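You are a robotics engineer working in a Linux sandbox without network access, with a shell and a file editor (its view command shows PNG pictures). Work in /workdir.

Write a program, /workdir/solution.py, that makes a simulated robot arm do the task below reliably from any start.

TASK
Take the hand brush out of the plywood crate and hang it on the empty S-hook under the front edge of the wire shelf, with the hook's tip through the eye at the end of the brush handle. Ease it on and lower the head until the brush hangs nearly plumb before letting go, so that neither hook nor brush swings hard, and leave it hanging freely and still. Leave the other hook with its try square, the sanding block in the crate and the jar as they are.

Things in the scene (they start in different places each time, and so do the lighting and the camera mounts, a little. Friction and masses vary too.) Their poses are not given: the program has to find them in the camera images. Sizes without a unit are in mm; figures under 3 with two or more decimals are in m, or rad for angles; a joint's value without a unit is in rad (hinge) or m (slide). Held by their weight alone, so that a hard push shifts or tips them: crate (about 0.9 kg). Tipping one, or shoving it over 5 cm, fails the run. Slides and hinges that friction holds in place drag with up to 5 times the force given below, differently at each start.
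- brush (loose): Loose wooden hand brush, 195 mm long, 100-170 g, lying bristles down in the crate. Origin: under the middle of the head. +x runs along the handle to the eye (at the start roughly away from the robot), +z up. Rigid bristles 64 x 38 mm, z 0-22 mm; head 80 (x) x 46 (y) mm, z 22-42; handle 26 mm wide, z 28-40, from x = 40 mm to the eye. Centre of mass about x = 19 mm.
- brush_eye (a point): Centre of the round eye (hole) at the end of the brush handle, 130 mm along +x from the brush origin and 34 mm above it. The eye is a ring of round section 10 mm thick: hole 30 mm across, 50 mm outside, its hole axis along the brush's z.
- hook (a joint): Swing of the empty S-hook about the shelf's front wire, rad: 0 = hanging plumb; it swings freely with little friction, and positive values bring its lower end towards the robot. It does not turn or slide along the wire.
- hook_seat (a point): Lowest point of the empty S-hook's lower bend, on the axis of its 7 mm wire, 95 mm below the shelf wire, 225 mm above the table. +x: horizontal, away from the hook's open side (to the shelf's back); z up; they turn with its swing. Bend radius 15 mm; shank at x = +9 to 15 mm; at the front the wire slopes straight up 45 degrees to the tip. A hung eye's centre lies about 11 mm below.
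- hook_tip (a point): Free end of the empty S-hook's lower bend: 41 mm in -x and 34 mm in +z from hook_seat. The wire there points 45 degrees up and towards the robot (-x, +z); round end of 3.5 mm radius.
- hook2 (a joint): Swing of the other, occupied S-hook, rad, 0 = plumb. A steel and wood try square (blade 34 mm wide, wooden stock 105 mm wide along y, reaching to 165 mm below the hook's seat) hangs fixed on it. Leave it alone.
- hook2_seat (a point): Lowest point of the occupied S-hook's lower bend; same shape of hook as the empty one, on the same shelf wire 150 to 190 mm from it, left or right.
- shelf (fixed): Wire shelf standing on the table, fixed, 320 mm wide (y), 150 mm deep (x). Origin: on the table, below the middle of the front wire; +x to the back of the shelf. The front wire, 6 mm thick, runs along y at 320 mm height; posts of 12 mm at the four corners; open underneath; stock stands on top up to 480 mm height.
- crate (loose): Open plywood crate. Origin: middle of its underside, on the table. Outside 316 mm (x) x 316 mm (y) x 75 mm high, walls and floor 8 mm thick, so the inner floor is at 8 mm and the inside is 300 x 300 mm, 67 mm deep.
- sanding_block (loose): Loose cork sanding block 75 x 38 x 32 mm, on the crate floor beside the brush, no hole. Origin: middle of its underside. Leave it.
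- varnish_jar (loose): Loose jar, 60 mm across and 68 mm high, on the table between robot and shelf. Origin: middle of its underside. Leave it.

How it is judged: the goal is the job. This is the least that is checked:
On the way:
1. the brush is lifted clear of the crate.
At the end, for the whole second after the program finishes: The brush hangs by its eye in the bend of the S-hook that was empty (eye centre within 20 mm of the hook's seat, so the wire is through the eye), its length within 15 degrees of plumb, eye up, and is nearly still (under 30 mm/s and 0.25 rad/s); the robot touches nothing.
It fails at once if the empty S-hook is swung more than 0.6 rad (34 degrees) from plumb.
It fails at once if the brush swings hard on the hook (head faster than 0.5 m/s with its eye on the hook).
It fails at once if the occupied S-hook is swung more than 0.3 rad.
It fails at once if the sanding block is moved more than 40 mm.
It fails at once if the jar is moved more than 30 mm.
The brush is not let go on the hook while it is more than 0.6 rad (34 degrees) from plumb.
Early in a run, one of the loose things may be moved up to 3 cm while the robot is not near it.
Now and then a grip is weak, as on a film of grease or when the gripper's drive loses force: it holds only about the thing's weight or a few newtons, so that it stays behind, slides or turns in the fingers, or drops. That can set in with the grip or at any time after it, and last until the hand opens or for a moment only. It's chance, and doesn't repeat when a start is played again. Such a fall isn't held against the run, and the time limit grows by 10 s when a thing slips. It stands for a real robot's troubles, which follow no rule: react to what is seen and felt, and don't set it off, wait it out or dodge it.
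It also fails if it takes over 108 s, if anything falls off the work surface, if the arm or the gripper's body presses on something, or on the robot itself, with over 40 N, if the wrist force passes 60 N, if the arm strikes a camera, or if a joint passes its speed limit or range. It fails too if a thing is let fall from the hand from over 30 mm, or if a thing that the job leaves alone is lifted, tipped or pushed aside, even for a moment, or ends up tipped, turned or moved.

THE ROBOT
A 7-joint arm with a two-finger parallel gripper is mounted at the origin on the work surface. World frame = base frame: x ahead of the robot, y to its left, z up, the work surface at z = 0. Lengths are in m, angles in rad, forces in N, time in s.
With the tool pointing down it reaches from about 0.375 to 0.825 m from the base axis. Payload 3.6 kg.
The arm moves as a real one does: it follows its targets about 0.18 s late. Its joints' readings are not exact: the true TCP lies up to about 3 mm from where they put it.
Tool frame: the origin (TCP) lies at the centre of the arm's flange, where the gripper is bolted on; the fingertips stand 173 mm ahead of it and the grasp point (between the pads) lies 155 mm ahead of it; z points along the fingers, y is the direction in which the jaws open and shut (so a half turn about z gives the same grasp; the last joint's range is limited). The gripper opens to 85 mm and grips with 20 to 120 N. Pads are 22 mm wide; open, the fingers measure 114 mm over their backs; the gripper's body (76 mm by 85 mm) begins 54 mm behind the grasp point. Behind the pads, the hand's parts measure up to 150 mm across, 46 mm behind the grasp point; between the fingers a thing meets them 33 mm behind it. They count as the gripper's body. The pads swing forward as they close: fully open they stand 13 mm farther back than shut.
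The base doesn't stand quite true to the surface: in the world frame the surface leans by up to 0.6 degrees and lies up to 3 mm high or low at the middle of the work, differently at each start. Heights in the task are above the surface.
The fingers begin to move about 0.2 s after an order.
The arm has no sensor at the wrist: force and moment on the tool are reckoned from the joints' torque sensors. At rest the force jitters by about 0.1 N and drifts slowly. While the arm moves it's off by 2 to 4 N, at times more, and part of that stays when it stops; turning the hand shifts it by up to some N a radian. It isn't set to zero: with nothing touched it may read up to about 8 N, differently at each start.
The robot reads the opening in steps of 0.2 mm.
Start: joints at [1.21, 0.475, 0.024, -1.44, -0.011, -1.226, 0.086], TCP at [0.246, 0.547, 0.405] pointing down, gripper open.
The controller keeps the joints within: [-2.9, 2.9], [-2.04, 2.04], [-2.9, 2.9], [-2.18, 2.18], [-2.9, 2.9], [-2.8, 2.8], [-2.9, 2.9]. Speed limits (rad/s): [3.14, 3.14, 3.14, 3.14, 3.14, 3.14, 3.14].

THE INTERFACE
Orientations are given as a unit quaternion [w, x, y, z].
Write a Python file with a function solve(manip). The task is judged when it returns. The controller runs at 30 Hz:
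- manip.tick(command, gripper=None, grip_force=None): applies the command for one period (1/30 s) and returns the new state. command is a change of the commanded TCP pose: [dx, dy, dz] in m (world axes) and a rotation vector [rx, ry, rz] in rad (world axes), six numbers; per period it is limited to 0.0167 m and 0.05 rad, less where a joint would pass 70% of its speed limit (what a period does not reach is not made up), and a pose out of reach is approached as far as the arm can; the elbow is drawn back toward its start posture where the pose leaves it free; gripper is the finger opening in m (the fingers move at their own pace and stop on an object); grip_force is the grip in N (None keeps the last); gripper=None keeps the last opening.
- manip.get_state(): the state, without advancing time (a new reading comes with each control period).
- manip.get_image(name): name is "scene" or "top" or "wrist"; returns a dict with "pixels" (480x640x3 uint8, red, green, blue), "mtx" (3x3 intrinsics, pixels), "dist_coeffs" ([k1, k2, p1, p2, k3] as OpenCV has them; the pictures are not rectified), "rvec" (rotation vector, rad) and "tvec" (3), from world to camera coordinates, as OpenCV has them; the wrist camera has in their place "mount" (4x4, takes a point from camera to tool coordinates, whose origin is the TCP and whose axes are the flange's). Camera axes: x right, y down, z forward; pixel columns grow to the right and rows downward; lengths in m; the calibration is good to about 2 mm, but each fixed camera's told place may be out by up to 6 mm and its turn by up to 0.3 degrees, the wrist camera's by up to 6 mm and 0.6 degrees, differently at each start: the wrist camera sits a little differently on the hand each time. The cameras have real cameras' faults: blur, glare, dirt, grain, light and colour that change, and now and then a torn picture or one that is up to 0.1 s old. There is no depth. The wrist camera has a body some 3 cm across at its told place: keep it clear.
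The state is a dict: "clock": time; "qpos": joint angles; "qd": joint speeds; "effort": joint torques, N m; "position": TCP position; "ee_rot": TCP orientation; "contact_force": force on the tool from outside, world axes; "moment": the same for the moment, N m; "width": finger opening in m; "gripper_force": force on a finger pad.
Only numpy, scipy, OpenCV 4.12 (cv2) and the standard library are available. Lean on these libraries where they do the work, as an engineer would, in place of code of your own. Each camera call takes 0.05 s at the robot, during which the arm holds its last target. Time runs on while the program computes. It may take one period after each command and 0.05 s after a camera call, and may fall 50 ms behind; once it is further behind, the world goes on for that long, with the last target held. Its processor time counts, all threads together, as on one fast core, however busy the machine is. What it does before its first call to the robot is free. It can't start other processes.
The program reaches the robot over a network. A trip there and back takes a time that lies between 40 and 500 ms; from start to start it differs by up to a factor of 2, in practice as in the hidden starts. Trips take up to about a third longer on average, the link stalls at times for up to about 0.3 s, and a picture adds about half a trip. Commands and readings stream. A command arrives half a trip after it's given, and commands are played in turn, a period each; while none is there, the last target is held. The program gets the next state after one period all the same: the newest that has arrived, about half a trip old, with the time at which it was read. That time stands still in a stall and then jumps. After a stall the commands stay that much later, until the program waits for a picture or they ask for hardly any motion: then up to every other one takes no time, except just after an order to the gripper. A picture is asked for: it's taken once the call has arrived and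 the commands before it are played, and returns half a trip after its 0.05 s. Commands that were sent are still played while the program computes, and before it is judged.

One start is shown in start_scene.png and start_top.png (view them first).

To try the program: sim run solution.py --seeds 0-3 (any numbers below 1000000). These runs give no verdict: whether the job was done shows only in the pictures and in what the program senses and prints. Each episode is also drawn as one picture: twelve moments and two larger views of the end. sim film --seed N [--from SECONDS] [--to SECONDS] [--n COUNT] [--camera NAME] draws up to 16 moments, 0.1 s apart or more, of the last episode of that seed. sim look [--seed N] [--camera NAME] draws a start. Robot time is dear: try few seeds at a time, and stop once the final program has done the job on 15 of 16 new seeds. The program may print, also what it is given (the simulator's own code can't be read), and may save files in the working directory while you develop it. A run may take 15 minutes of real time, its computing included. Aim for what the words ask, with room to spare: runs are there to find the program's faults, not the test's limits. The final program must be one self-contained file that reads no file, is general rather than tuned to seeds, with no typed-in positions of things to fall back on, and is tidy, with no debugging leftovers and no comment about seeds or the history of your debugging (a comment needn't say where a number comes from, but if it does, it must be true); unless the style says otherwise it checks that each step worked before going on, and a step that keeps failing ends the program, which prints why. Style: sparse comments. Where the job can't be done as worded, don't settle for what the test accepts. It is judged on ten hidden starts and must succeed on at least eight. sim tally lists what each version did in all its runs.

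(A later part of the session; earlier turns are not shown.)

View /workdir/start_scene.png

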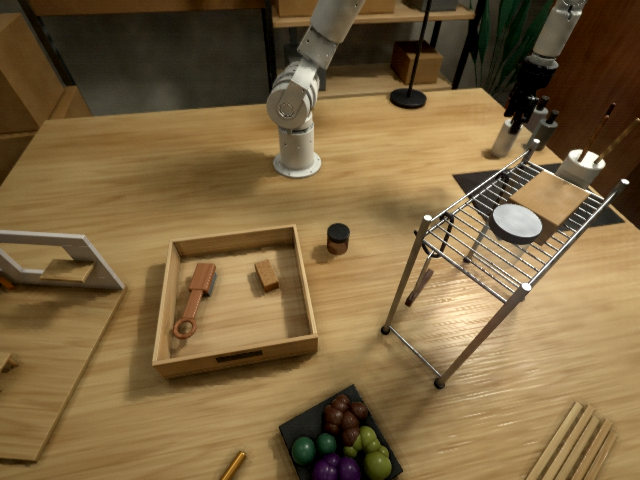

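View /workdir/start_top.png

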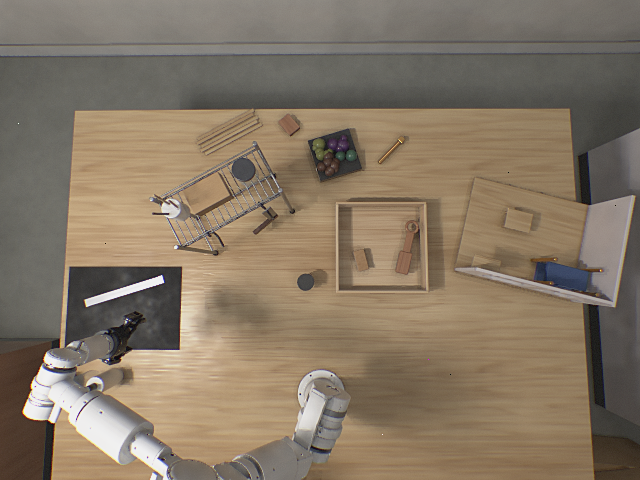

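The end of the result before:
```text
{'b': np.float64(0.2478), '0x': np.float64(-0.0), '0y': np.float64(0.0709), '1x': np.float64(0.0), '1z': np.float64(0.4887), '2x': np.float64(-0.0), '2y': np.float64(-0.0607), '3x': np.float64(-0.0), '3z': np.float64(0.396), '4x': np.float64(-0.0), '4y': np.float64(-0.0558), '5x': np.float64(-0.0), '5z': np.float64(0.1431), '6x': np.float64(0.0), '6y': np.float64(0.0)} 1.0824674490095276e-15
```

```bash
cd /workdir; cat > dev/probe1.py <<'E'
import numpy as np, pickle, time, os
def solve(m):
    out={n:m.get_image(n) for n in ['scene','top','wrist']}
    out['s']=m.get_state()
    k='%08d'%(abs(out['top']['tvec'][0])*1e9%1e8)
    print(k,out['s']['clock'], out['wrist']['mount'][:3,3], out['wrist']['mount'][:3,2])
    pickle.dump(out,open(f'/workdir/data/s_{k}.pkl','wb'))
E
time sim run dev/probe1.py --seeds 0-11 | tee data/probe1.log | grep -v -e peaks -e printed -e drawn
```

```text
seed 0: ran (3.03 s)
    26393612 1.5583 [ 0.07067145 -0.01582947  0.03161254] [-2.76122021e-01 -3.22030544e-04  9.61122534e-01]
seed 1: ran (3.36 s)
    04027227 1.8583 [ 0.07067194 -0.01583424  0.0316128 ] [-2.76122021e-01 -3.22030544e-04  9.61122534e-01]
seed 2: ran (3.08 s)
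    40999548 1.5833 [ 0.07067046 -0.01584541  0.0316157 ] [-2.76122021e-01 -3.22030544e-04  9.61122534e-01]
seed 3: ran (3.22 s)
    14864400 1.725 [ 0.07067243 -0.01583441  0.03161236] [-2.76122021e-01 -3.22030544e-04  9.61122534e-01]
seed 4: ran (3.47 s)
    14421750 1.9417 [ 0.07067196 -0.01583244  0.03161251] [-2.76122021e-01 -3.22030544e-04  9.61122534e-01]
seed 5: ran (3.76 s)
    20854671 2.1917 [ 0.07067041 -0.01584256  0.03161536] [-2.76122021e-01 -3.22030544e-04  9.61122534e-01]
seed 6: ran (3.75 s)
    39683884 2.1917 [ 0.07067247 -0.01583378  0.03161224] [-2.76122021e-01 -3.22030544e-04  9.61122534e-01]
seed 7: ran (3.74 s)
    19668402 2.1917 [ 0.07067442 -0.01583526  0.03161064] [-2.76122021e-01 -3.22030544e-04  9.61122534e-01]
seed 8: ran (3.8 s)
    54038646 2.2 [ 0.0706721  -0.01584626  0.03161429] [-2.76122021e-01 -3.22030544e-04  9.61122534e-01]
seed 9: ran (3.75 s)
    08163063 2.2 [ 0.07066503 -0.01583956  0.0316199 ] [-2.76122021e-01 -3.22030544e-04  9.61122534e-01]
seed 10: ran (3.75 s)
    47293596 2.2 [ 0.07066996 -0.01583238  0.03161436] [-2.76122021e-01 -3.22030544e-04  9.61122534e-01]
seed 11: ran (3.2 s)
    02699924 1.7083 [ 0.07067163 -0.01584565  0.03161464] [-2.76122021e-01 -3.22030544e-04  9.61122534e-01]
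12 run

real	0m14.939s
user	0m0.024s
sys	0m0.010s
```

```bash
cd /workdir; i=0; for k in $(grep -oE '^    [0-9]{8}' data/probe1.log); do mv data/s_$k.pkl data/s$i.pkl; i=$((i+1)); done
cat > dev/u.py <<'E'
import numpy as np,pickle,cv2
from scipy.spatial.transform import Rotation as Rot
def load(i): return pickle.load(open(f'/workdir/data/s{i}.pkl','rb'))
def proj(im,P): return cv2.projectPoints(np.asarray(P,float).reshape(-1,3),im['rvec'],im['tvec'],im['mtx'],im['dist_coeffs'])[0].reshape(np.shape(P)[:-1]+(2,))
def rect(im,z,x0=.2,x1=.9,y0=-.5,y1=.6,r=.0015):
    X,Y=np.meshgrid(np.arange(x1,x0,-r),np.arange(y1,y0,-r),indexing='ij')
    uv=proj(im,np.stack([X,Y,X*0+z],-1)).astype('f4')
    return cv2.remap(im['pixels'],uv,None,cv2.INTER_CUBIC)
def tile(L,n,name):
    L=list(L)
    while len(L)%n:L.append(L[0]*0)
    cv2.imwrite('/workdir/pics/'+name,np.vstack([np.hstack(L[i:i+n]) for i in range(0,len(L),n)])[...,::-1])
E
cd dev; python3 -c "
from u import *
L=[]
for i in range(6,12):
    a=rect(load(i)['top'],0)
    for x in np.arange(0,.7,.1):
        for y in np.arange(0,1.1,.1): cv2.circle(a,(int(y/.0015),int(x/.0015)),1,(0,0,255),-1)
    L.append(a)
tile(L,2,'a.png')
tile([cv2.resize(load(i)['scene']['pixels'][110:410,120:],None,fx=1.25,fy=1.25) for i in range(12)],3,'b.png')
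"
```

View /workdir/pics/a.png

View /workdir/pics/b.png

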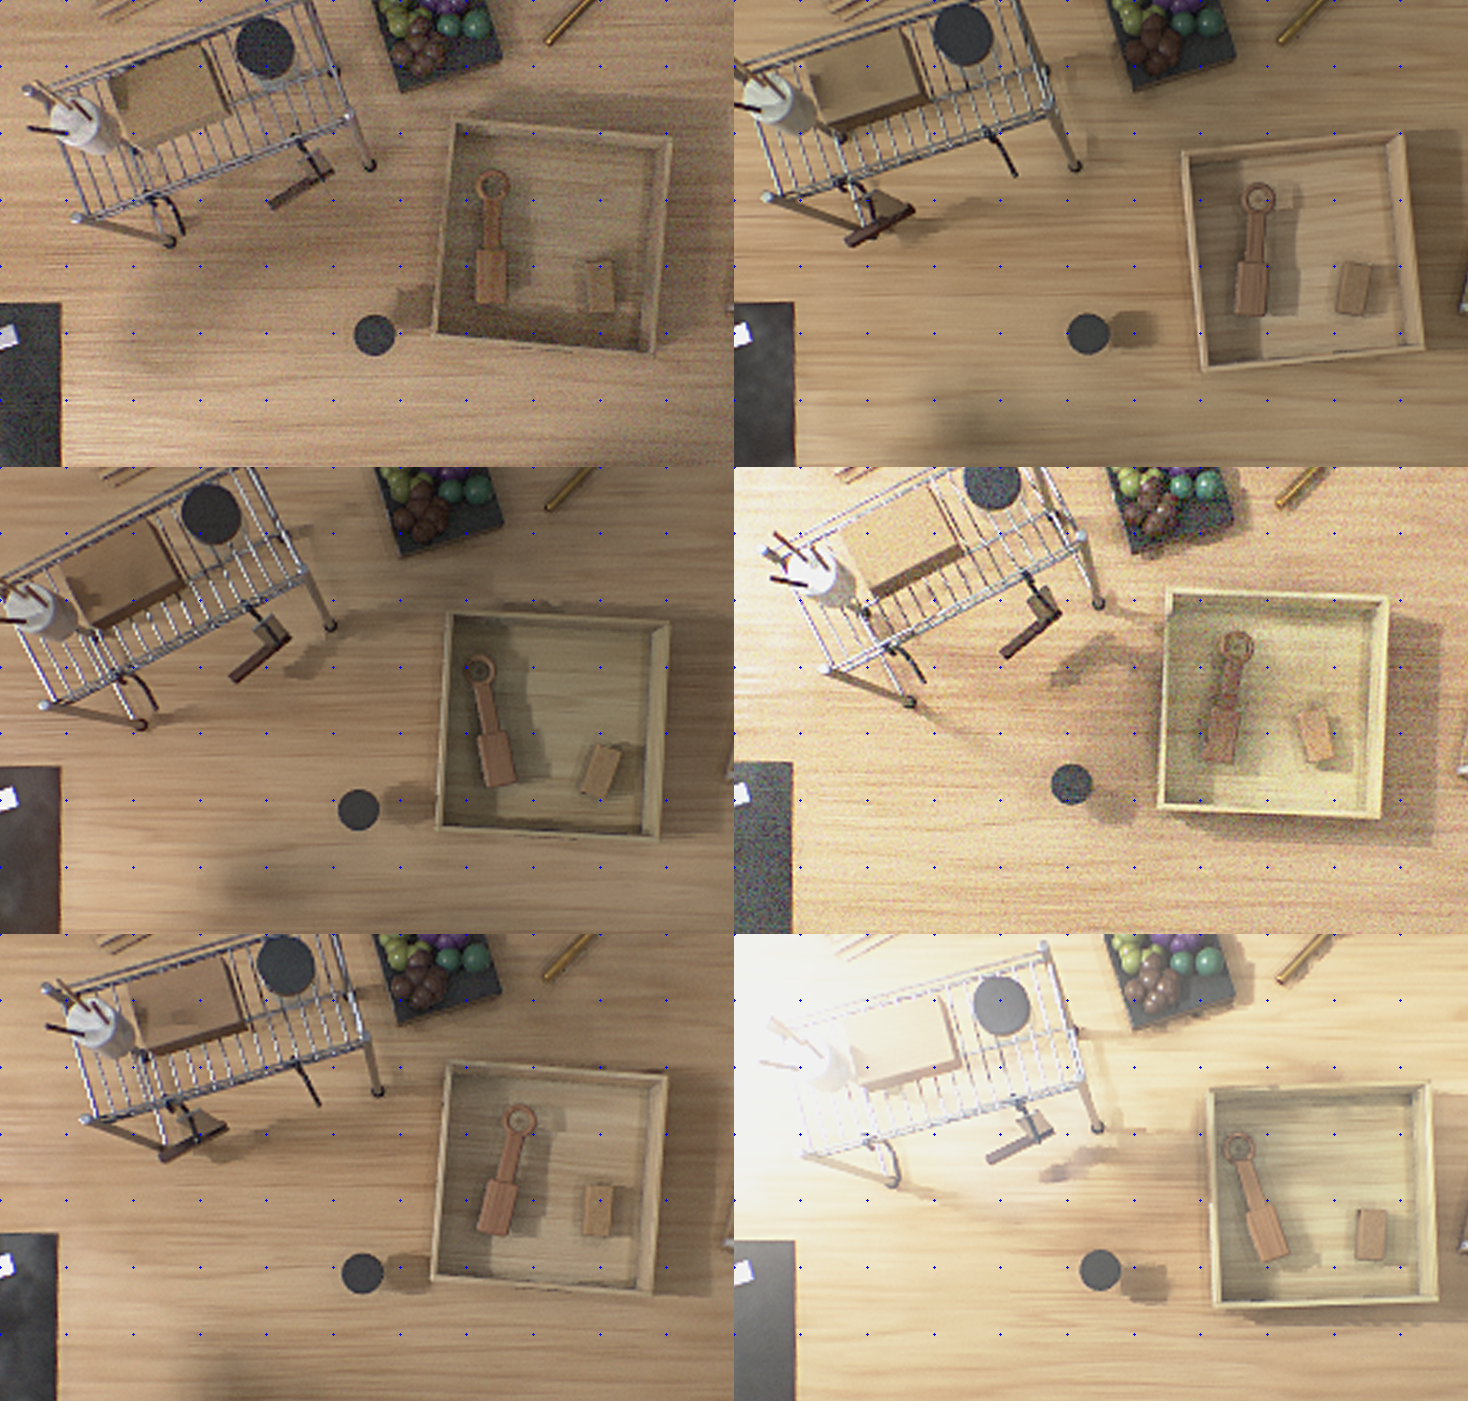

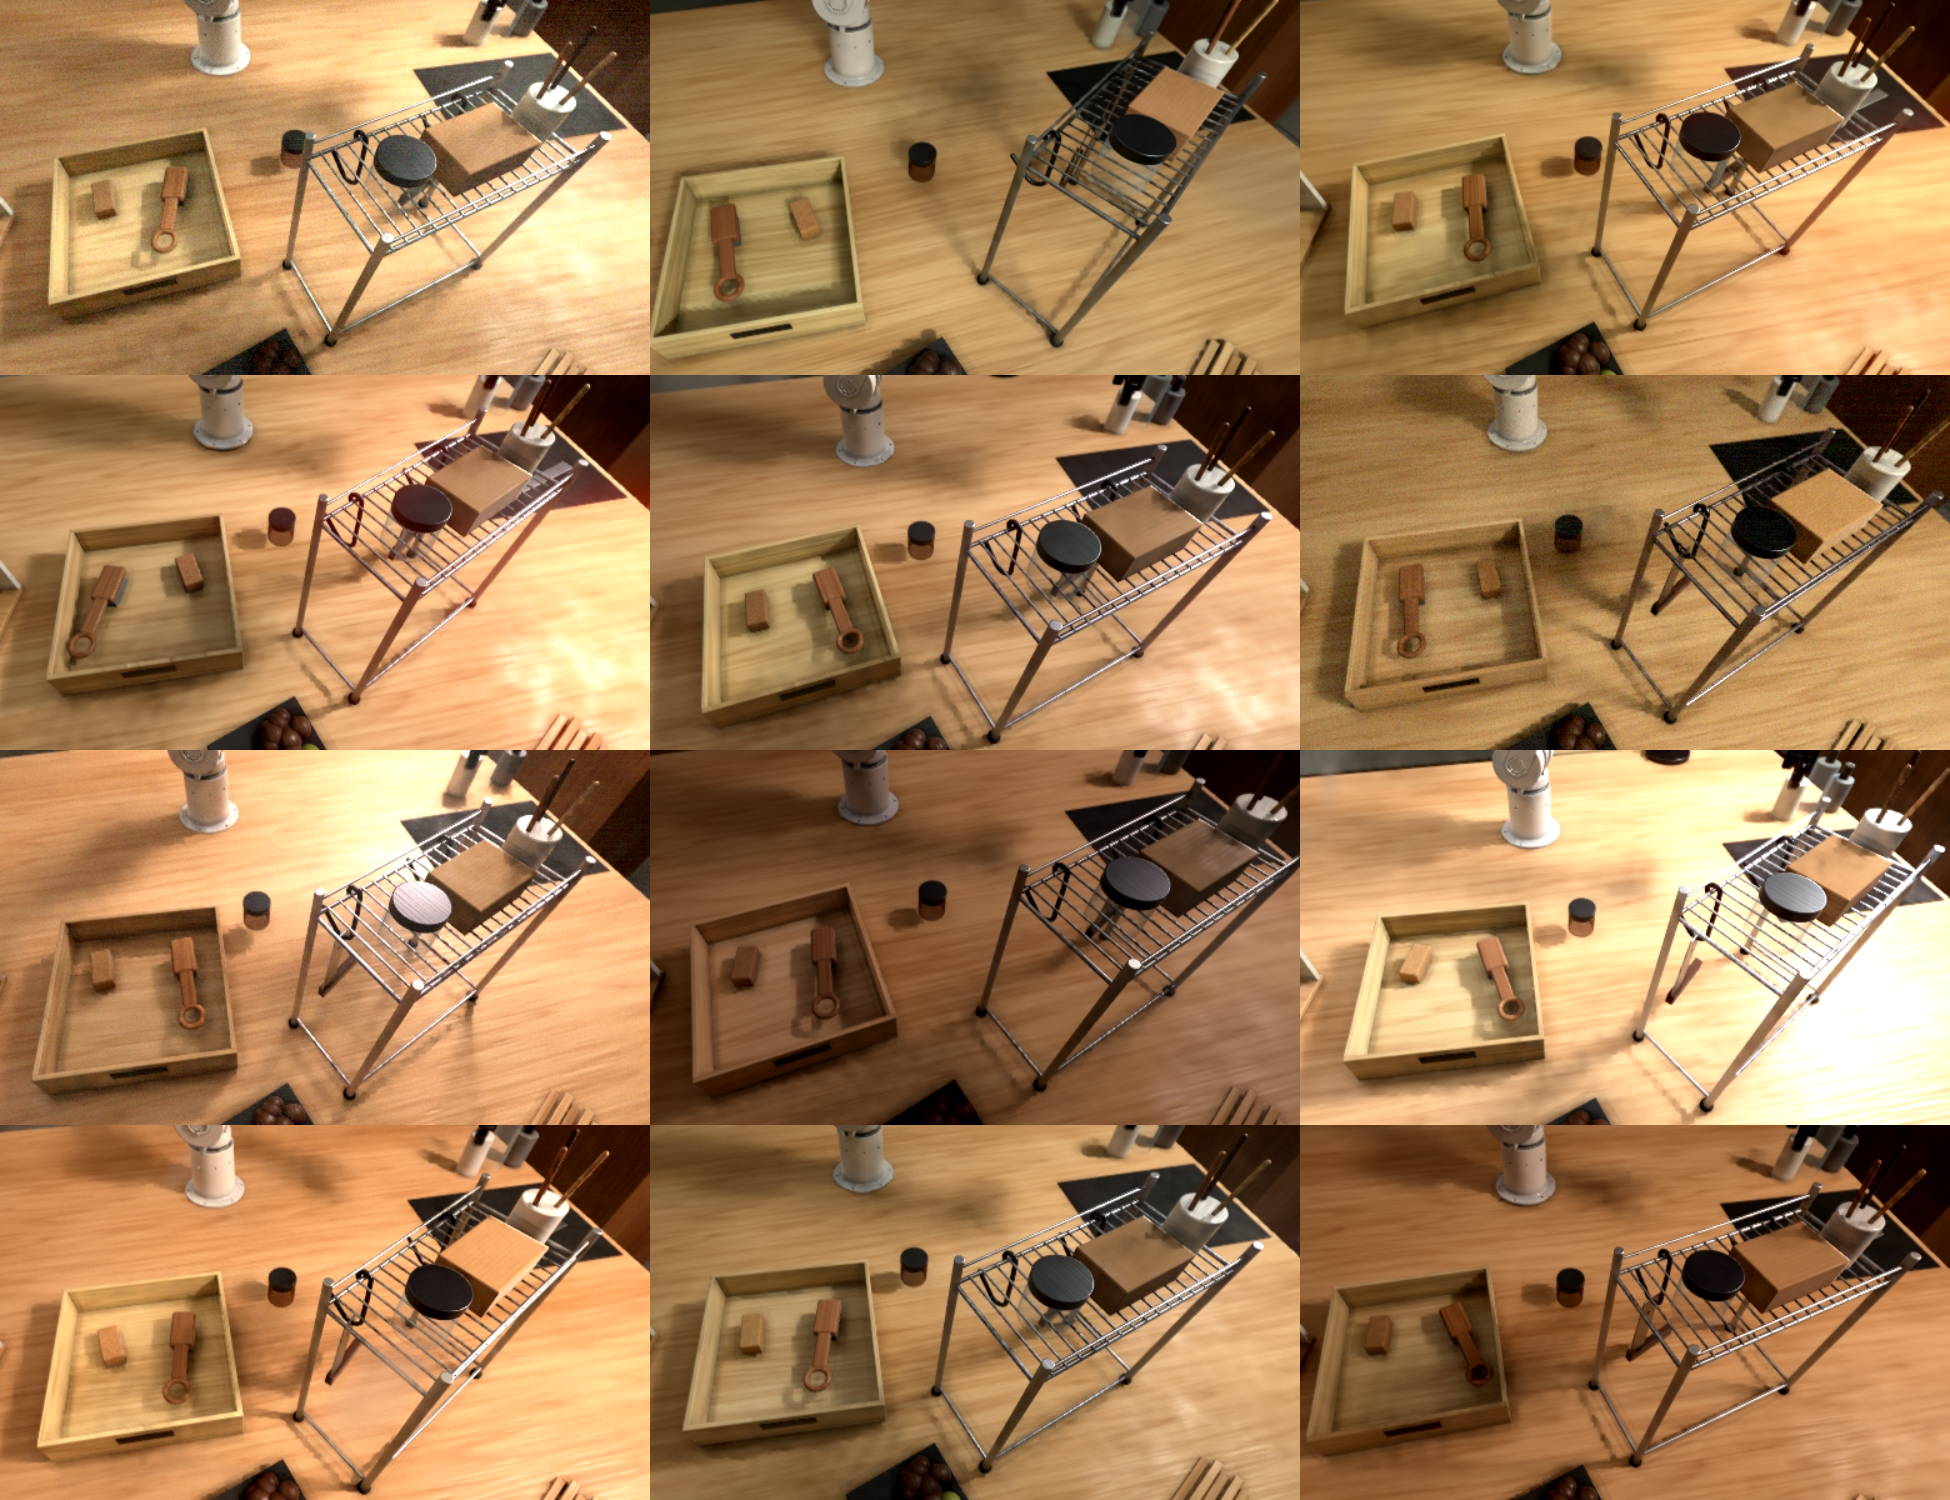

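```bash
cd /workdir/dev; cat > c1.py <<'E'
from u import *
import time
def opp(px):
    l=np.log(px.astype('f4')+12)
    return l.mean(2), l[...,0]-l[...,2], l[...,0]-l[...,1]
def wiremap(im,k):
    g,rb,_=opp(cv2.GaussianBlur(im['pixels'],(0,0),.8))
    K=cv2.getStructuringElement(cv2.MORPH_ELLIPSE,(k,k))
    f=cv2.morphologyEx(g,cv2.MORPH_BLACKHAT,K)+cv2.morphologyEx(rb,cv2.MORPH_BLACKHAT,K)
    f=np.minimum(f,.5)
    return cv2.GaussianBlur(f,(0,0),1.2)-cv2.GaussianBlur(f,(0,0),6)
def shelf(d):
    r=.004
    X,Y=np.meshgrid(np.arange(.1,1.05,r),np.arange(-.8,.8,r),indexing='ij')
    F=[(d[n],wiremap(d[n],k)) for n,k in (('scene',13),('top',9))]
    corners=np.array([[0,-.16],[0,.16],[.15,.16],[.15,-.16]])
    lv=[(z,corners,1) for z in np.arange(.005,.33,.04)]
    lv.append((.32,np.vstack([np.linspace(corners[i-1],corners[i],n) for i,n in enumerate((8,16,8,16))]),.5))
    M=[]
    for z,p,w in lv:
        M.append(w*sum(cv2.remap(f,proj(im,np.stack([X,Y,X*0+z],-1)).astype('f4'),None,cv2.INTER_LINEAR) for im,f in F))
    best=[]
    for yaw in np.radians(np.arange(-70,70,1.5)):
        c,s=np.cos(yaw),np.sin(yaw)
        S=0
        for m,(z,p,w) in zip(M,lv):
            for i,j in np.round(p@[[c,s],[-s,c]]/r).astype(int): S=S+m[56+i:m.shape[0]-56+i,56+j:m.shape[1]-56+j]
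        i,j=np.unravel_index(S.argmax(),S.shape);best.append((S.max(),X[i+56,0],Y[0,j+56],yaw))
    best.sort(reverse=True);b=best[0]
    return b,[x[0] for x in best if abs(x[3]-b[3])>.15][0]
if __name__=='__main__':
  L=[]
  for i in range(12):
    d=load(i);b,s2=shelf(d);print(i,np.round(b,3),s2,np.hypot(b[1],b[2]),np.arctan2(b[2],b[1]))
    P=Rot.from_euler('z',b[3]).apply([[x,y,z] for x in (0,.15) for y in (-.16,.16) for z in (0,.1,.2,.32)])+[b[1],b[2],0]
    a=cv2.resize(d['scene']['pixels'],None,fx=2,fy=2)
    for u in proj(d['scene'],P): cv2.circle(a,tuple((u*2+1).astype(int)),2,(0,255,0),-1)
    L.append(a[260:860,660:])
  tile(L[:6],3,'a.png')
E
python3 c1.py
```

View /workdir/pics/a.png

```text
0 [11.604  0.6    0.192  0.244] 7.4138017 0.6299714279235217 0.3097029445424573
1 [14.94   0.592  0.256  0.532] 7.04882 0.6449806198638847 0.4081491037550903
2 [13.338  0.588  0.192  0.271] 7.083273 0.6185531505052745 0.31561566203876734
3 [16.015  0.572  0.188  0.428] 7.395746 0.6021029812249735 0.3175488984497714
4 [17.434  0.616  0.212  0.271] 7.9919586 0.6514598989960939 0.3314589872307521
5 [16.35   0.612  0.232  0.323] 7.1159215 0.6544982811283777 0.3623471929320834
6 [15.133  0.6    0.2    0.349] 6.9540496 0.6324555320336765 0.32175055439664324
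7 [17.641  0.6    0.24   0.323] 7.333224 0.6462197768561412 0.3805063771123659
8 [14.131  0.592  0.248  0.48 ] 6.7062297 0.6418473338730954 0.3967086628912149
9 [13.594  0.616  0.192  0.48 ] 6.2440314 0.6452286416457355 0.3021452235394385
10 [17.913  0.624  0.184  0.297] 7.430267 0.6505628332451838 0.2867454041319425
11 [10.935  0.572  0.208  0.271] 5.268407 0.6086443953574212 0.34877100358390806
```

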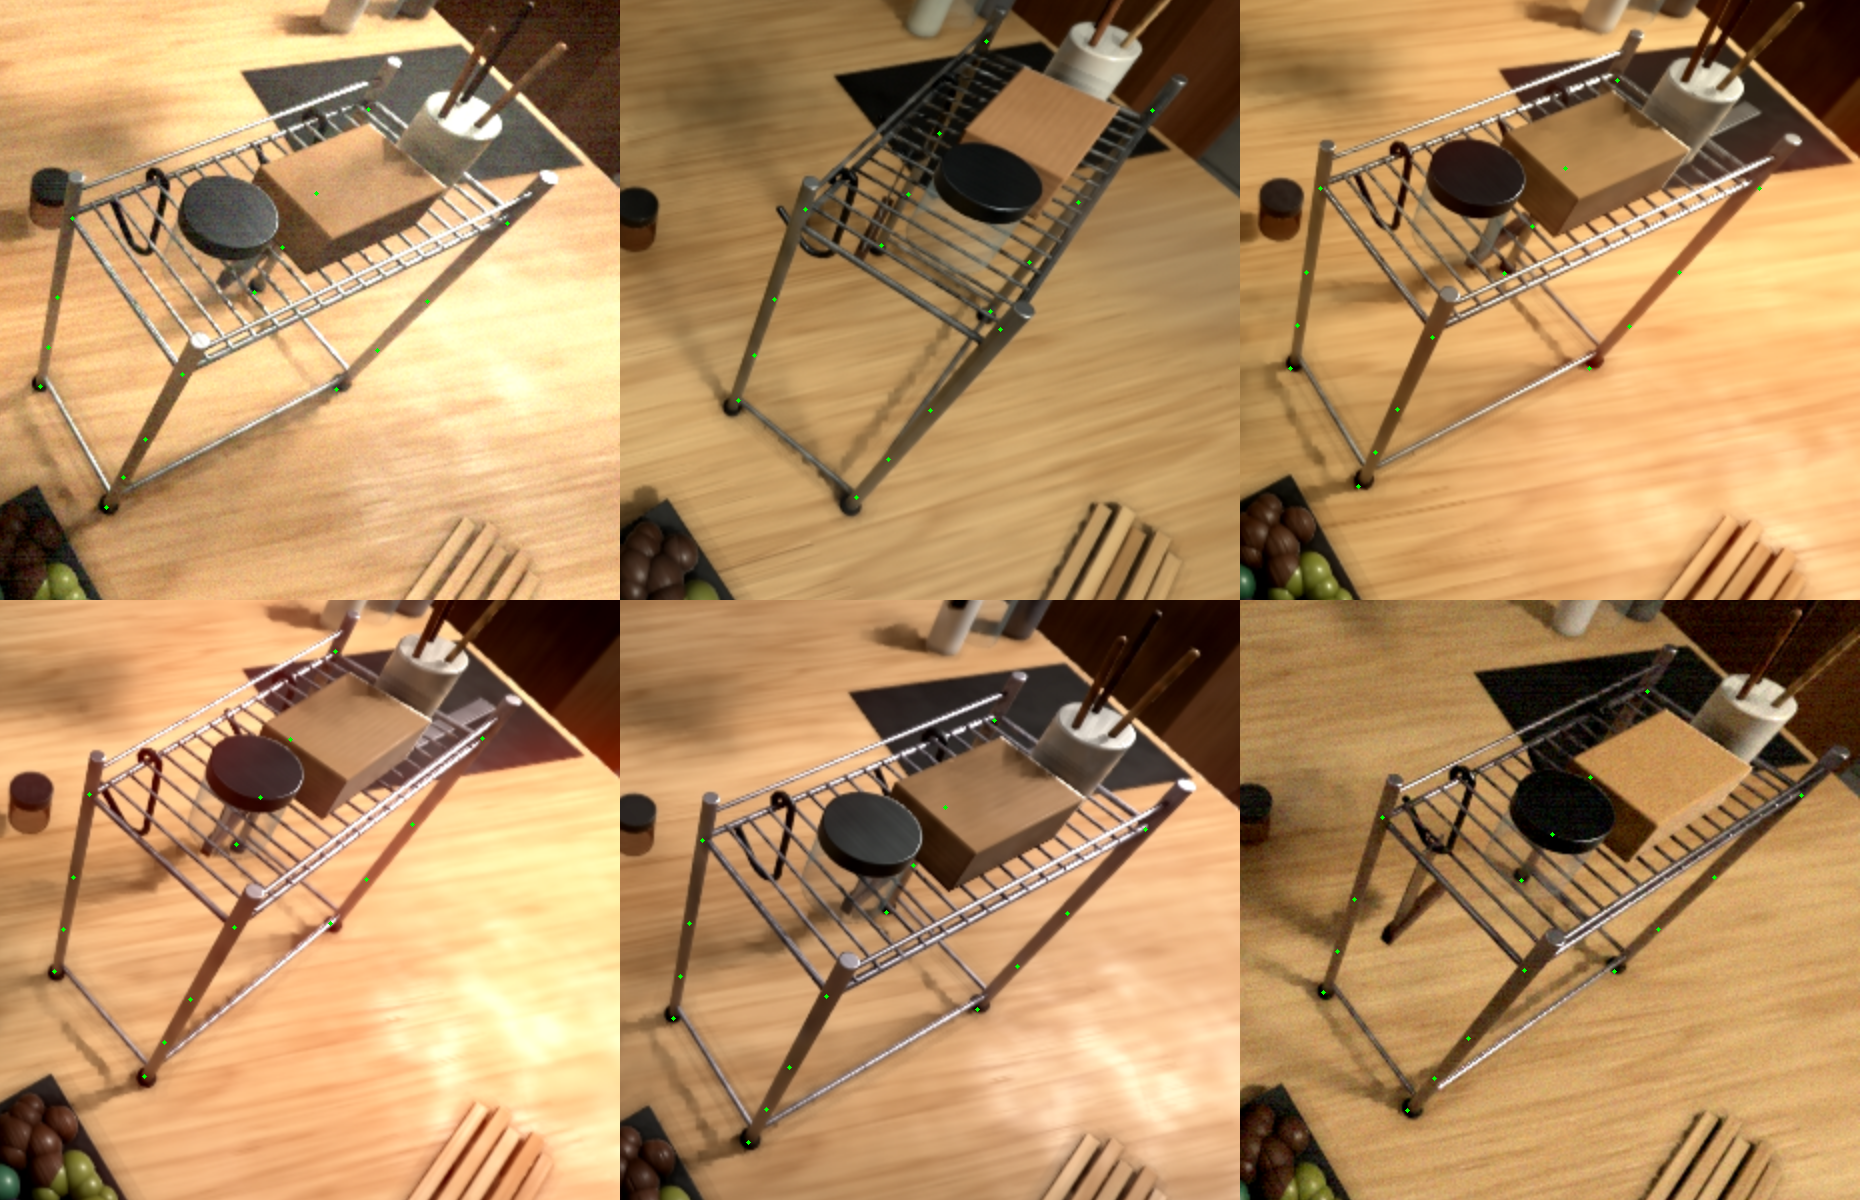

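```bash
cd /workdir/dev; cat > c2.py <<'E'
from c1 import *
L=[]
for i in (0,3,5,6,7,8,9,11):
    d=load(i)
    for n in ('top','scene'):
        a=rect(d[n],.045,.25,.85,-.5,.3,.002)
        g,rb,rg=opp(cv2.GaussianBlur(a,(0,0),1))
        L+=[a,cv2.cvtColor(np.clip((rg-np.median(rg))*500+100,0,255).astype('u1'),cv2.COLOR_GRAY2RGB)]
tile(L,4,'a.png')
E
python3 c2.py
```

View /workdir/pics/a.png

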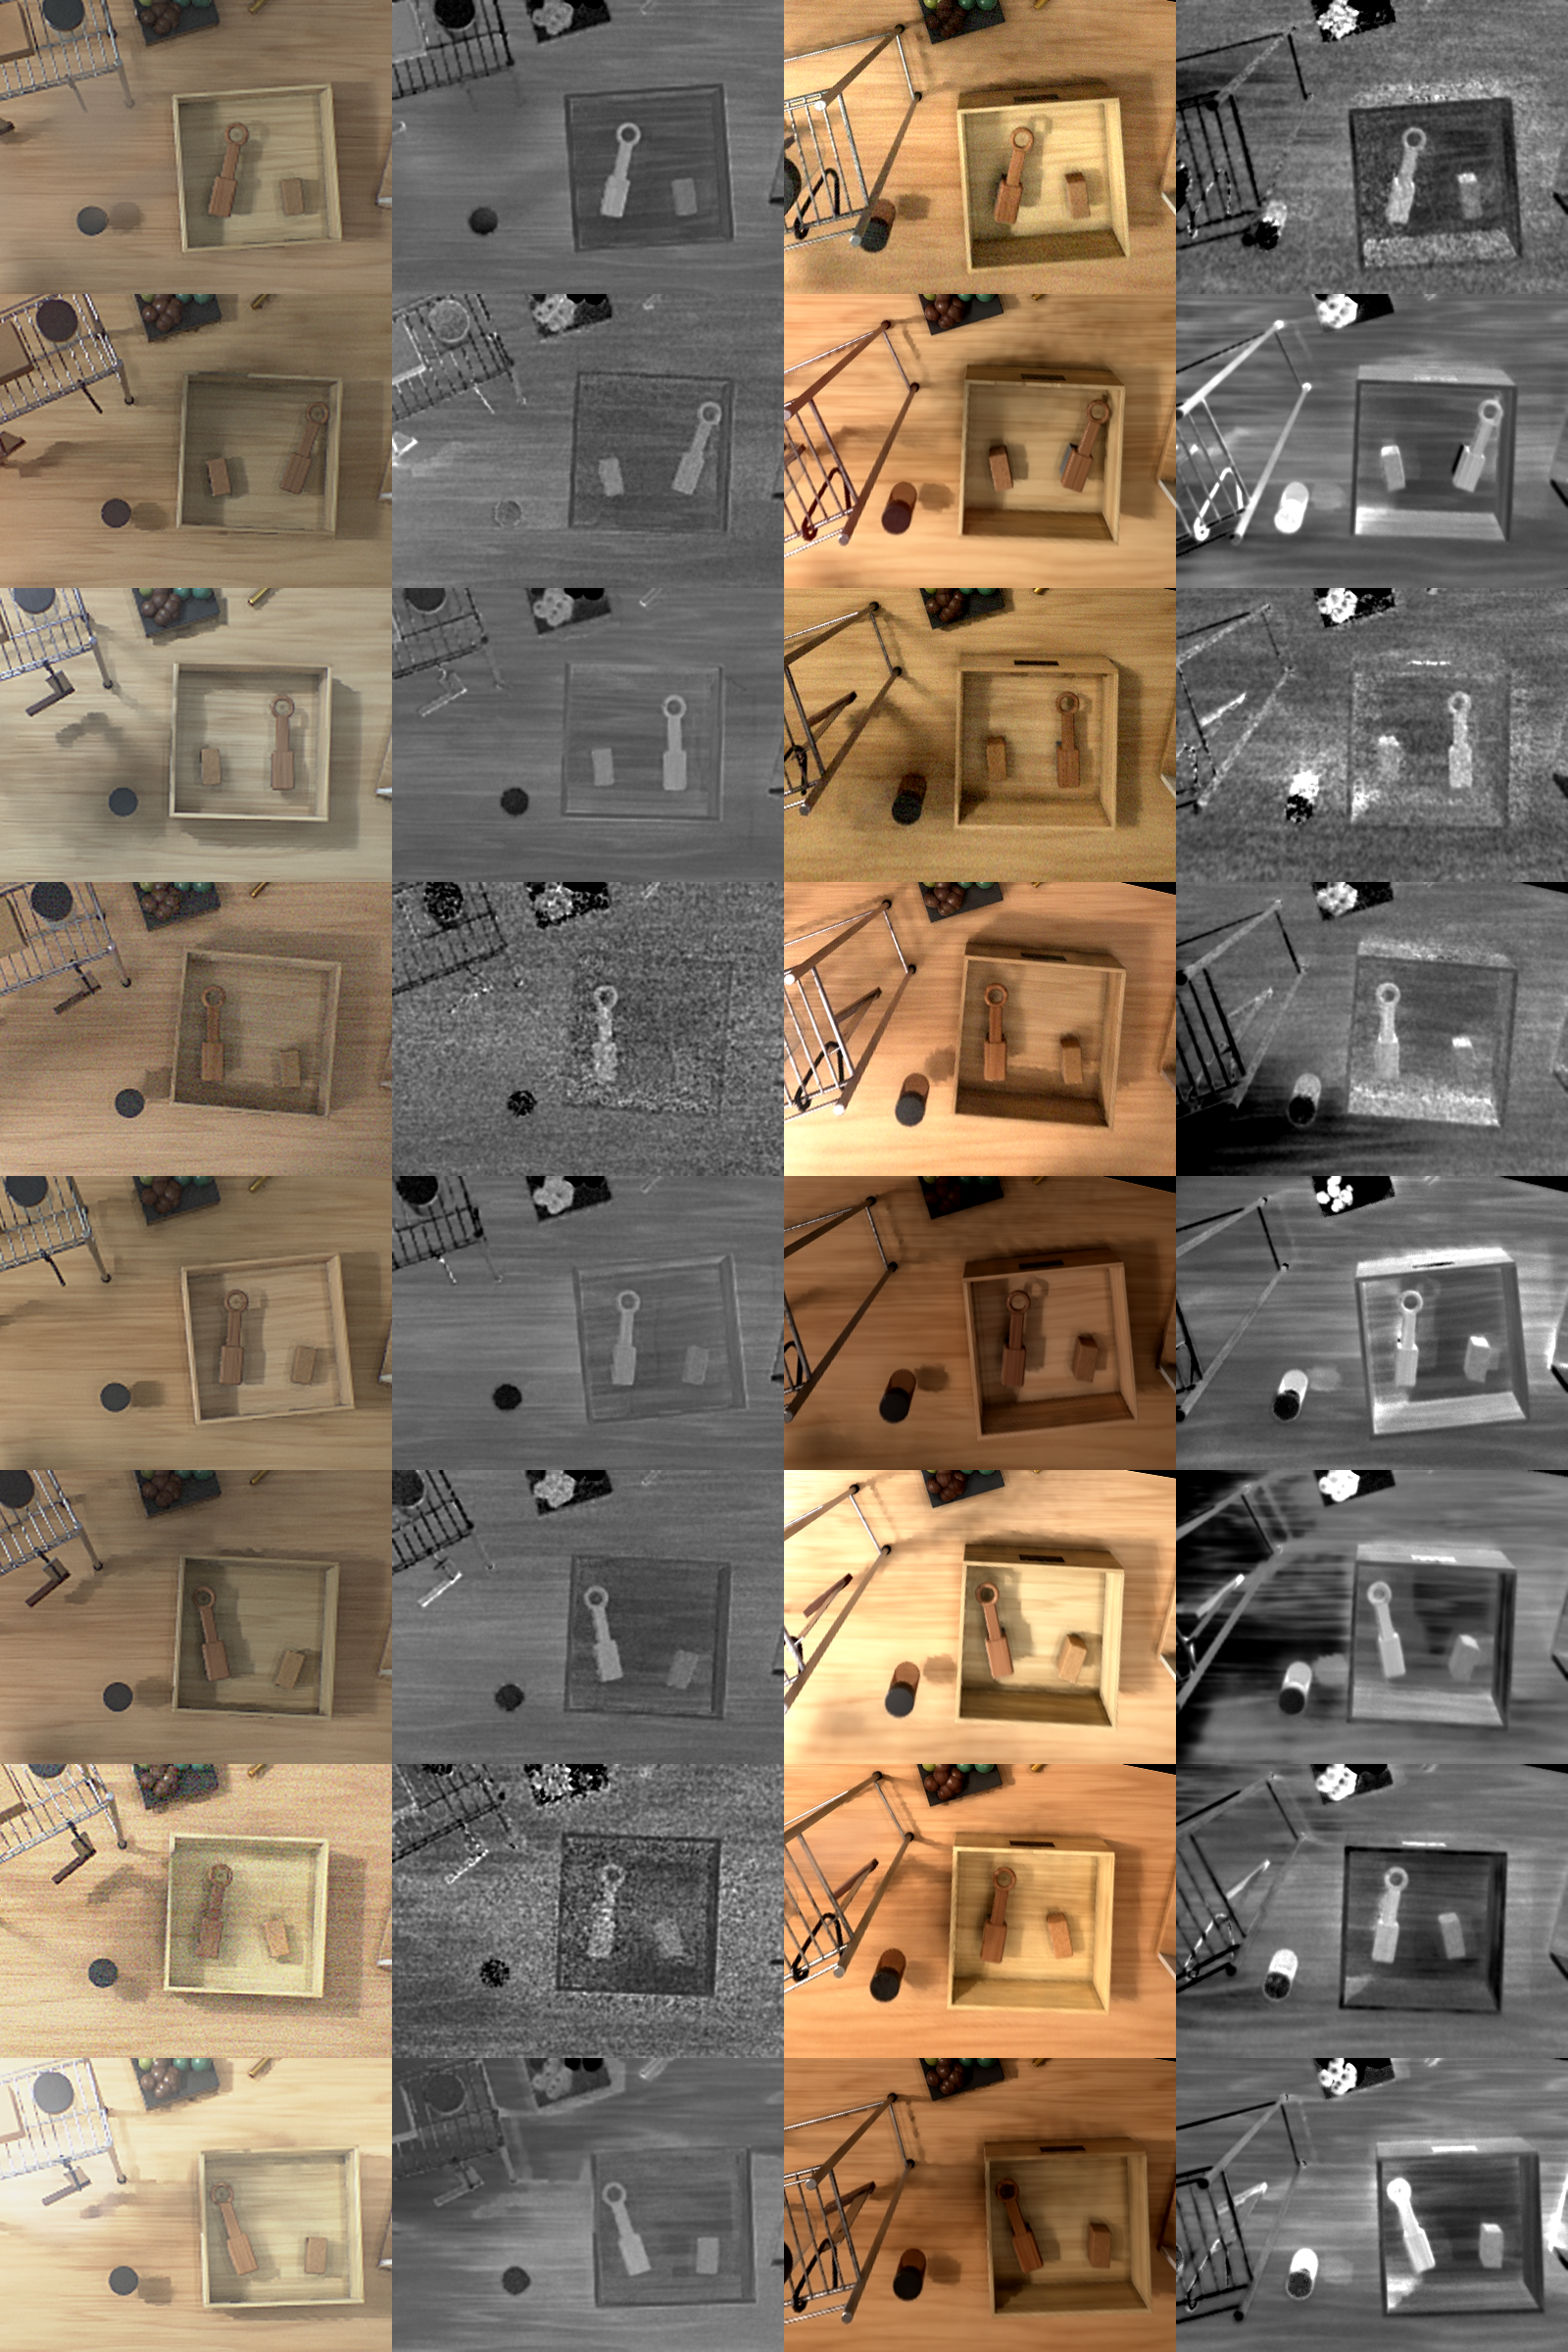

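```bash
cd /workdir/dev; cat > base.py <<'E'
import cv2
import numpy as np
from scipy.optimize import least_squares
from scipy.spatial.transform import Rotation

cv2.setNumThreads(1)
DT = 1 / 30


def pose(p=(0, 0, 0), r=(0, 0, 0)):
    T = np.eye(4)
    T[:3, :3] = cv2.Rodrigues(np.asarray(r, float))[0]
    T[:3, 3] = p
    return T

def shift(x=0, y=0, z=0): return pose((x, y, z))
def yawed(a): return pose(r=(0, 0, a))
def raised(a): return pose(r=(0, -a, 0))
def rolled(a): return pose(r=(a, 0, 0))
inv = np.linalg.inv
def apply(T, p): return np.asarray(p) @ T[:3, :3].T + T[:3, 3]
def turn(A, B): return Rotation.from_matrix(B[:3, :3] @ A[:3, :3].T).as_rotvec()
def blend(A, B, s):
    T = pose(r=s * turn(A, B)) @ A
    T[:3, 3] = (1 - s) * A[:3, 3] + s * B[:3, 3]
    return T
DOWN = rolled(np.pi)


class View:
    def __init__(self, im, tool=None):
        self.pixels, self.K, self.dist = im["pixels"], im["mtx"], im["dist_coeffs"]
        self.tool, self.mount = tool, im.get("mount")
        self.T = pose(im["tvec"], im["rvec"]) if tool is None else inv(tool @ self.mount)

    def project(self, p, T=None):
        c = apply(self.T if T is None else T, p)
        z = np.maximum(c[..., 2], 1e-3)
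        x, y = np.clip(c[..., 0] / z, -1.15, 1.15), np.clip(c[..., 1] / z, -.9, .9)
        k1, k2, p1, p2, k3 = self.dist
        r = x * x + y * y
        g = 1 + r * (k1 + r * (k2 + r * k3))
        u = x * g + 2 * p1 * x * y + p2 * (r + 2 * x * x)
        v = y * g + 2 * p2 * x * y + p1 * (r + 2 * y * y)
        return np.stack([u * self.K[0, 0] + self.K[0, 2], v * self.K[1, 1] + self.K[1, 2]], -1)

    def logs(self, sigma):
        return np.log(cv2.GaussianBlur(self.pixels.astype("f4"), (0, 0), sigma) + 12)


def sample(img, uv):
    return cv2.remap(img, uv.astype("f4"), None, cv2.INTER_LINEAR, borderMode=cv2.BORDER_REPLICATE)


def outline():
    P, N = [], []
    for s in (1, -1):
        for x in np.linspace(-.035, .035, 8): P.append((x, s * .023)); N.append((0, s))
        for x in np.linspace(.048, .102, 6): P.append((x, s * .013)); N.append((0, s))
        for y in (.004,.011,.018): P.append((-.04, s * y)); N.append((-1, 0))
        P.append((.04, s * .019)); N.append((1, 0))
    for a in np.linspace(-2.3, 2.3, 14): P.append((.13 + .025 * np.cos(a), .025 * np.sin(a))); N.append((np.cos(a), np.sin(a)))
    for a in np.arange(10) * np.pi / 5: P.append((.13 + .015 * np.cos(a), .015 * np.sin(a))); N.append((-np.cos(a), -np.sin(a)))
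    return np.array(P), np.array(N)


def spot_brush(views, z, lo=(.2, -.55), hi=(.85, .55), r=.003):
    P, N = outline()
    P = P - (.057, 0)
    m = int(.104 / r) + 1
    X, Y = np.meshgrid(*[np.arange(a - m * r, b + m * r, r) for a, b in zip(lo, hi)], indexing="ij")
    G = 0
    for v in views:
        l = v.logs(.7)
        f = cv2.GaussianBlur(sample(l[..., 0] - l[..., 1], v.project(np.stack([X, Y, X * 0 + z], -1))), (0, 0), .8)
        g = np.array(np.gradient(f)); n = np.hypot(*g)
        G = G + g / (n + 2 * np.median(n) + 1e-3) / len(views)
    D = [-(G[0] * np.cos(a) + G[1] * np.sin(a)).astype("f4") for a in np.arange(24) * np.pi / 12]
    best = []
    for yaw in np.radians(np.arange(-180, 180, 3)):
        R = yawed(yaw)[:2, :2]
        S = np.zeros((X.shape[0] - 2 * m, X.shape[1] - 2 * m), "f4")
        for (i, j), k in zip(np.round(P @ R.T / r).astype(int) + m, np.round((np.arctan2(N[:, 1], N[:, 0]) + yaw) * 12 / np.pi).astype(int)):
            S += D[k % 24][i:i + S.shape[0], j:j + S.shape[1]]
        i, j = np.unravel_index(S.argmax(), S.shape)
        best.append((S[i, j] / len(P), X[i + m, 0], Y[0, j + m], yaw))
    s, x, y, yaw = max(best)
    return shift(x, y, z - .037) @ yawed(yaw) @ shift(-.057), s, max(b for b in best if np.hypot(b[1]-x,b[2]-y)>.05)[0]


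def find_shelf(views):
    r = .004
    X, Y = np.meshgrid(np.arange(.1, 1.05, r), np.arange(-.8, .8, r), indexing="ij")
    F = []
    for v, k in zip(views, (13, 9)):
        l = v.logs(.8); K = cv2.getStructuringElement(cv2.MORPH_ELLIPSE, (k, k))
        f = np.minimum(sum(cv2.morphologyEx(c, cv2.MORPH_BLACKHAT, K) for c in (l.mean(2), l[..., 0] - l[..., 2])), .5)
        F.append(cv2.GaussianBlur(f, (0, 0), 1.2) - cv2.GaussianBlur(f, (0, 0), 6))
    corners = np.array([[0, -.16], [0, .16], [.15, .16], [.15, -.16]])
    lv = [(z, corners, 1) for z in np.arange(.005, .33, .04)]
    lv.append((.32, np.vstack([np.linspace(corners[i - 1], corners[i], n) for i, n in enumerate((8, 16, 8, 16))]), .5))
    M = [w * sum(sample(f, v.project(np.stack([X, Y, X * 0 + z], -1))) for v, f in zip(views, F)) for z, p, w in lv]
    best = []
    for yaw in np.radians(np.arange(-70, 70, 1.5)):
        c, s = np.cos(yaw), np.sin(yaw)
        S = 0
        for m, (z, p, w) in zip(M, lv):
            for i, j in np.round(p @ [[c, s], [-s, c]] / r).astype(int): S = S + m[56 + i:m.shape[0] - 56 + i, 56 + j:m.shape[1] - 56 + j]
        i, j = np.unravel_index(S.argmax(), S.shape); best.append((S.max(), X[i + 56, 0], Y[0, j + 56], yaw))
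    s, x, y, yaw = max(best)
    return shift(x, y) @ yawed(yaw)


class Arm:
    def __init__(self, manip):
        self.manip = manip
        self.state = manip.get_state()
        self.target = self.pose()

    def pose(self):
        return pose(self.state["position"], Rotation.from_quat(np.roll(self.state["ee_rot"], -1)).as_rotvec())

    def step(self, T, **kw):
        self.state = self.manip.tick(np.r_[T[:3, 3] - self.target[:3, 3], turn(self.target, T)], **kw)
        self.target = T

    def wait(self, t, **kw):
        for _ in range(round(t / DT)):
            self.step(self.target, **kw); kw = {}

    def move(self, T, v=.3, w=1.):
        A = self.target
        t = max(1.57 * np.linalg.norm(T[:3, 3] - A[:3, 3]) / v, 1.57 * np.linalg.norm(turn(A, T)) / w, .7)
        n = int(t / DT) + 1
        for s in (1 - np.cos(np.pi * np.arange(1, n + 1) / n)) / 2:
            self.step(blend(A, T, s))

    def look(self, name):
        if name == "wrist": self.wait(.5)
        im = self.manip.get_image(name)
        self.state = self.manip.get_state()
        return View(im, self.pose() if name == "wrist" else None)
E
cat > rec.py <<'E'


import pickle as _pk, traceback as _tb
class _Rec:
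    def __init__(s, m): s.m=m; s.st=[]; s.im=[]
    def tick(s, c, gripper=None, grip_force=None):
        r=s.m.tick(c, gripper=gripper, grip_force=grip_force); s.st.append((np.array(c),gripper,r)); return r
    def get_state(s): return s.m.get_state()
    def get_image(s, n):
        im=s.m.get_image(n); s.im.append((n,im,s.m.get_state(),len(s.st))); return im
_solve=solve
def solve(m):
    r=_Rec(m)
    try: _solve(r)
    except Exception: print(_tb.format_exc())
    finally:
        k='%08d'%(abs([i for i in r.im if i[0]=='top'][0][1]['tvec'][0])*1e9%1e8)
        print('REC',k)
        _pk.dump({'st':r.st,'im':r.im},open(f'/workdir/data/r_{k}.pkl','wb'))
E
cat > run.sh <<'E'
#!/bin/bash
# run.sh tag seeds files...
tag=$1; seeds=$2; shift 2
cd /workdir; cat "$@" dev/rec.py > dev/_run.py
sim run dev/_run.py --seeds $seeds > data/$tag.$seeds.log 2>&1
python3 - <<P
import re,os
for l in open('data/$tag.$seeds.log'):
    m=re.match(r'seed (\d+):',l)
    if m:s=m[1]
    m=re.search(r'REC (\d+)',l)
    if m:os.rename(f'data/r_{m[1]}.pkl',f'data/${tag}_{s}.pkl')
P
grep -v -e 'REC ' -e printed: data/$tag.$seeds.log | sed 's/(forces smoothed.*limit)//'
E
chmod +x run.sh
cat > t1.py <<'E'
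from base import *
from u import load
import time
for i in range(12):
    d=load(i);V=[View(d[n]) for n in ('scene','top')]
    t=time.time();B,s,s2=spot_brush(V,.045);t1=time.time();S=find_shelf(V)
    print(i,B[:3,3].round(3),np.arctan2(B[1,0],B[0,0]).round(2),s,s2,t1-t,time.time()-t1)
E
python3 t1.py
cat > probe2.py <<'E'
def solve(m):
    np.set_printoptions(precision=3,suppress=True,linewidth=200)
    a=Arm(m); V=[a.look('scene'),a.look('top')]
    S=find_shelf(V);B=spot_brush(V,.045)[0]
    def L(tag):
        a.look('wrist');E=a.pose();print(tag,a.state['clock'],a.state['qpos'],(E[:3,3]-a.target[:3,3])*1e3,turn(a.target,E),a.state['contact_force'],a.state['width'],a.state['gripper_force'])
    L('start')
    cam=shift(-.0707,.0158,-.0316)
    for y in (.17,.09,0,-.09,-.17):
        a.move(S@shift(-.105,y,.41)@raised(.52)@DOWN@cam);L(y)
    a.move(B@shift(.08,0,.30)@DOWN@cam);L('over')
    G=shift(-.022,0,.042)@raised(-np.radians(48))@DOWN@shift(0,0,-.155)
    a.move(shift(z=.14)@B@shift(.06)@G);L('pre')
    a.move(shift(z=.04)@B@G);L('pre')
    a.wait(.1,gripper=.07)
    a.move(B@G,.08);L('at')
    a.wait(1,gripper=0,grip_force=80);L('closed')
    a.move(shift(z=.12)@B@G,.2);L('lift')
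    a.look('scene')
    H=yawed(-.25)@shift(.60,0,.214+.08)
    for p in (60,75,86,96,106):
        a.move(H@raised(np.radians(p))@shift(-.13,0,-.034)@G,.2,.6);L(p)
    a.look('scene')
E
./run.sh p2 0 dev/base.py dev/probe2.py
```

```text
0 [ 0.444 -0.157  0.008] -0.21 0.65587604 0.28978702 0.12950801849365234 0.13907122611999512
1 [ 0.473 -0.322  0.008] 0.05 0.5811653 0.28233078 0.12235212326049805 0.1414179801940918
2 [ 0.476 -0.178  0.008] 0.0 0.7055678 0.326671 0.12581110000610352 0.13791155815124512
3 [ 0.485 -0.304  0.008] -0.31 0.6005263 0.3273059 0.12285709381103516 0.13678240776062012
4 [ 0.48  -0.139  0.008] 0.21 0.76602334 0.32958552 0.12165260314941406 0.1468660831451416
5 [ 0.479 -0.277  0.008] 0.0 0.61683095 0.2773124 0.12769579887390137 0.14005804061889648
6 [ 0.488 -0.133  0.008] 0.0 0.5509613 0.27877143 0.12537932395935059 0.13906168937683105
7 [ 0.464 -0.172  0.008] -0.05 0.683498 0.3750598 0.12469196319580078 0.13821792602539062
8 [ 0.465 -0.142  0.008] 0.21 0.666396 0.34715384 0.12466049194335938 0.14188647270202637
9 [ 0.492 -0.127  0.008] -0.16 0.6132589 0.28078577 0.12987017631530762 0.14234709739685059
10 [ 0.49  -0.139  0.008] -0.26 0.74055564 0.3576589 0.1301743984222412 0.13513445854187012
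11 [ 0.453 -0.198  0.008] 0.37 0.64404315 0.30916283 0.1257619857788086 0.13904094696044922
seed 0: ran (39.16 s, 0.31 s of it while the program computed)
  peaks : {'wrist_N': 12.4, 'joint_speed': 0.51}
    start 2.3667 [ 1.209  0.475  0.027 -1.444 -0.008 -1.224  0.085] [-0.002 -0.009  0.032] [ 0. -0.  0.] [ 1.994  1.094 -2.133] 0.08543999999999999 0.0
    0.17 5.1 [ 1.219  0.267 -0.464 -1.917 -0.286 -0.553  0.764] [0.131 1.391 1.68 ] [-0.002 -0.003 -0.   ] [ 2.626 -0.931 -0.957] 0.08543999999999999 0.0
    0.09 6.9167 [ 1.046  0.195 -0.438 -1.983 -0.231 -0.508  0.569] [0.766 0.763 1.517] [-0.001 -0.002 -0.003] [2.666 1.077 0.067] 0.08543999999999999 0.0
    0 8.725 [ 0.798  0.149 -0.395 -2.003 -0.074 -0.488  0.236] [1.032 0.589 1.595] [-0.002 -0.002 -0.003] [ 3.235 -0.632 -0.097] 0.08543999999999999 0.0
    -0.09 10.5917 [ 0.496  0.143 -0.329 -1.97   0.149 -0.518 -0.169] [1.019 0.484 1.825] [-0.001 -0.003 -0.003] [ 3.682  0.178 -0.1  ] 0.08543999999999999 0.0
    -0.17 12.4167 [ 0.206  0.173 -0.247 -1.906  0.317 -0.583 -0.491] [2.403 0.729 1.607] [-0.002 -0.002 -0.002] [ 1.446  0.208 -0.746] 0.08543999999999999 0.0
    over 14.6167 [-0.042  0.394 -0.296 -1.792  0.13  -0.973 -0.183] [3.179 2.384 1.347] [-0.005 -0.001  0.004] [ 3.932 -3.725 -3.092] 0.08543999999999999 0.0
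    pre 17.075 [-0.222  0.871 -0.015 -1.154 -0.014 -1.952 -0.027] [ 1.646 -0.03   1.292] [-0.005 -0.002  0.002] [ 3.217 -1.721 -5.768] 0.08543999999999999 0.0
    pre 18.875 [-0.232  0.881  0.002 -1.435 -0.021 -1.662 -0.014] [1.221 0.135 1.558] [-0.004 -0.001  0.002] [ 2.77  -2.407 -5.174] 0.08543999999999999 0.0
    at 20.8833 [-0.252  0.932  0.035 -1.447 -0.04  -1.599  0.007] [1.153 0.085 1.311] [-0.004 -0.     0.002] [ 3.882 -2.895 -5.094] 0.069954 0.0
    closed 22.975 [-0.262  0.931  0.052 -1.449 -0.049 -1.602  0.014] [1.336 0.161 1.014] [-0.002  0.002  0.005] [ 7.132 -0.713  5.072] 0.044677999999999995 80.0354859419167
    lift 25.0333 [-0.262  0.768  0.05  -1.41  -0.04  -1.8    0.009] [ 1.031 -0.134  1.632] [-0.005 -0.001  0.002] [ 1.006 -0.303 -6.861] 0.044677999999999995 80.31221458688378
    60 29.6667 [-0.076  0.327 -0.089 -1.941  0.007 -0.664  0.09 ] [0.895 0.067 1.764] [-0.005 -0.001 -0.002] [ 3.824 -3.228 -4.472] 0.044677999999999995 80.42805943172425
    75 31.6167 [-0.002  0.352 -0.167 -2.071  0.021 -0.254  0.089] [0.769 0.128 1.348] [-0.003 -0.    -0.004] [ 4.026 -2.738 -1.69 ] 0.044677999999999995 80.46254267916083
    86 33.45 [ 0.018  0.4   -0.187 -2.136  0.128  0.049 -0.006] [0.894 0.1   1.349] [-0.003 -0.001 -0.004] [ 3.645 -1.377  0.057] 0.044677999999999995 80.49800595268607
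    96 35.2833 [-0.205  0.406  0.085 -2.183  0.404  0.301 -0.331] [3.905 1.576 2.946] [-0.002  0.005 -0.002] [ 2.476 -2.406 -1.787] 0.044677999999999995 80.54157188627869
    106 37.1083 [ 0.3    0.697 -0.562 -2.184 -0.17   0.635  0.489] [10.476 -0.51   6.301] [ 0.007  0.038 -0.017] [ 3.001 -2.086 -0.078] 0.044677999999999995 80.52447999827564
seed 0 drawn, picture: /workdir/pics/film_14_0.png
1 run
```

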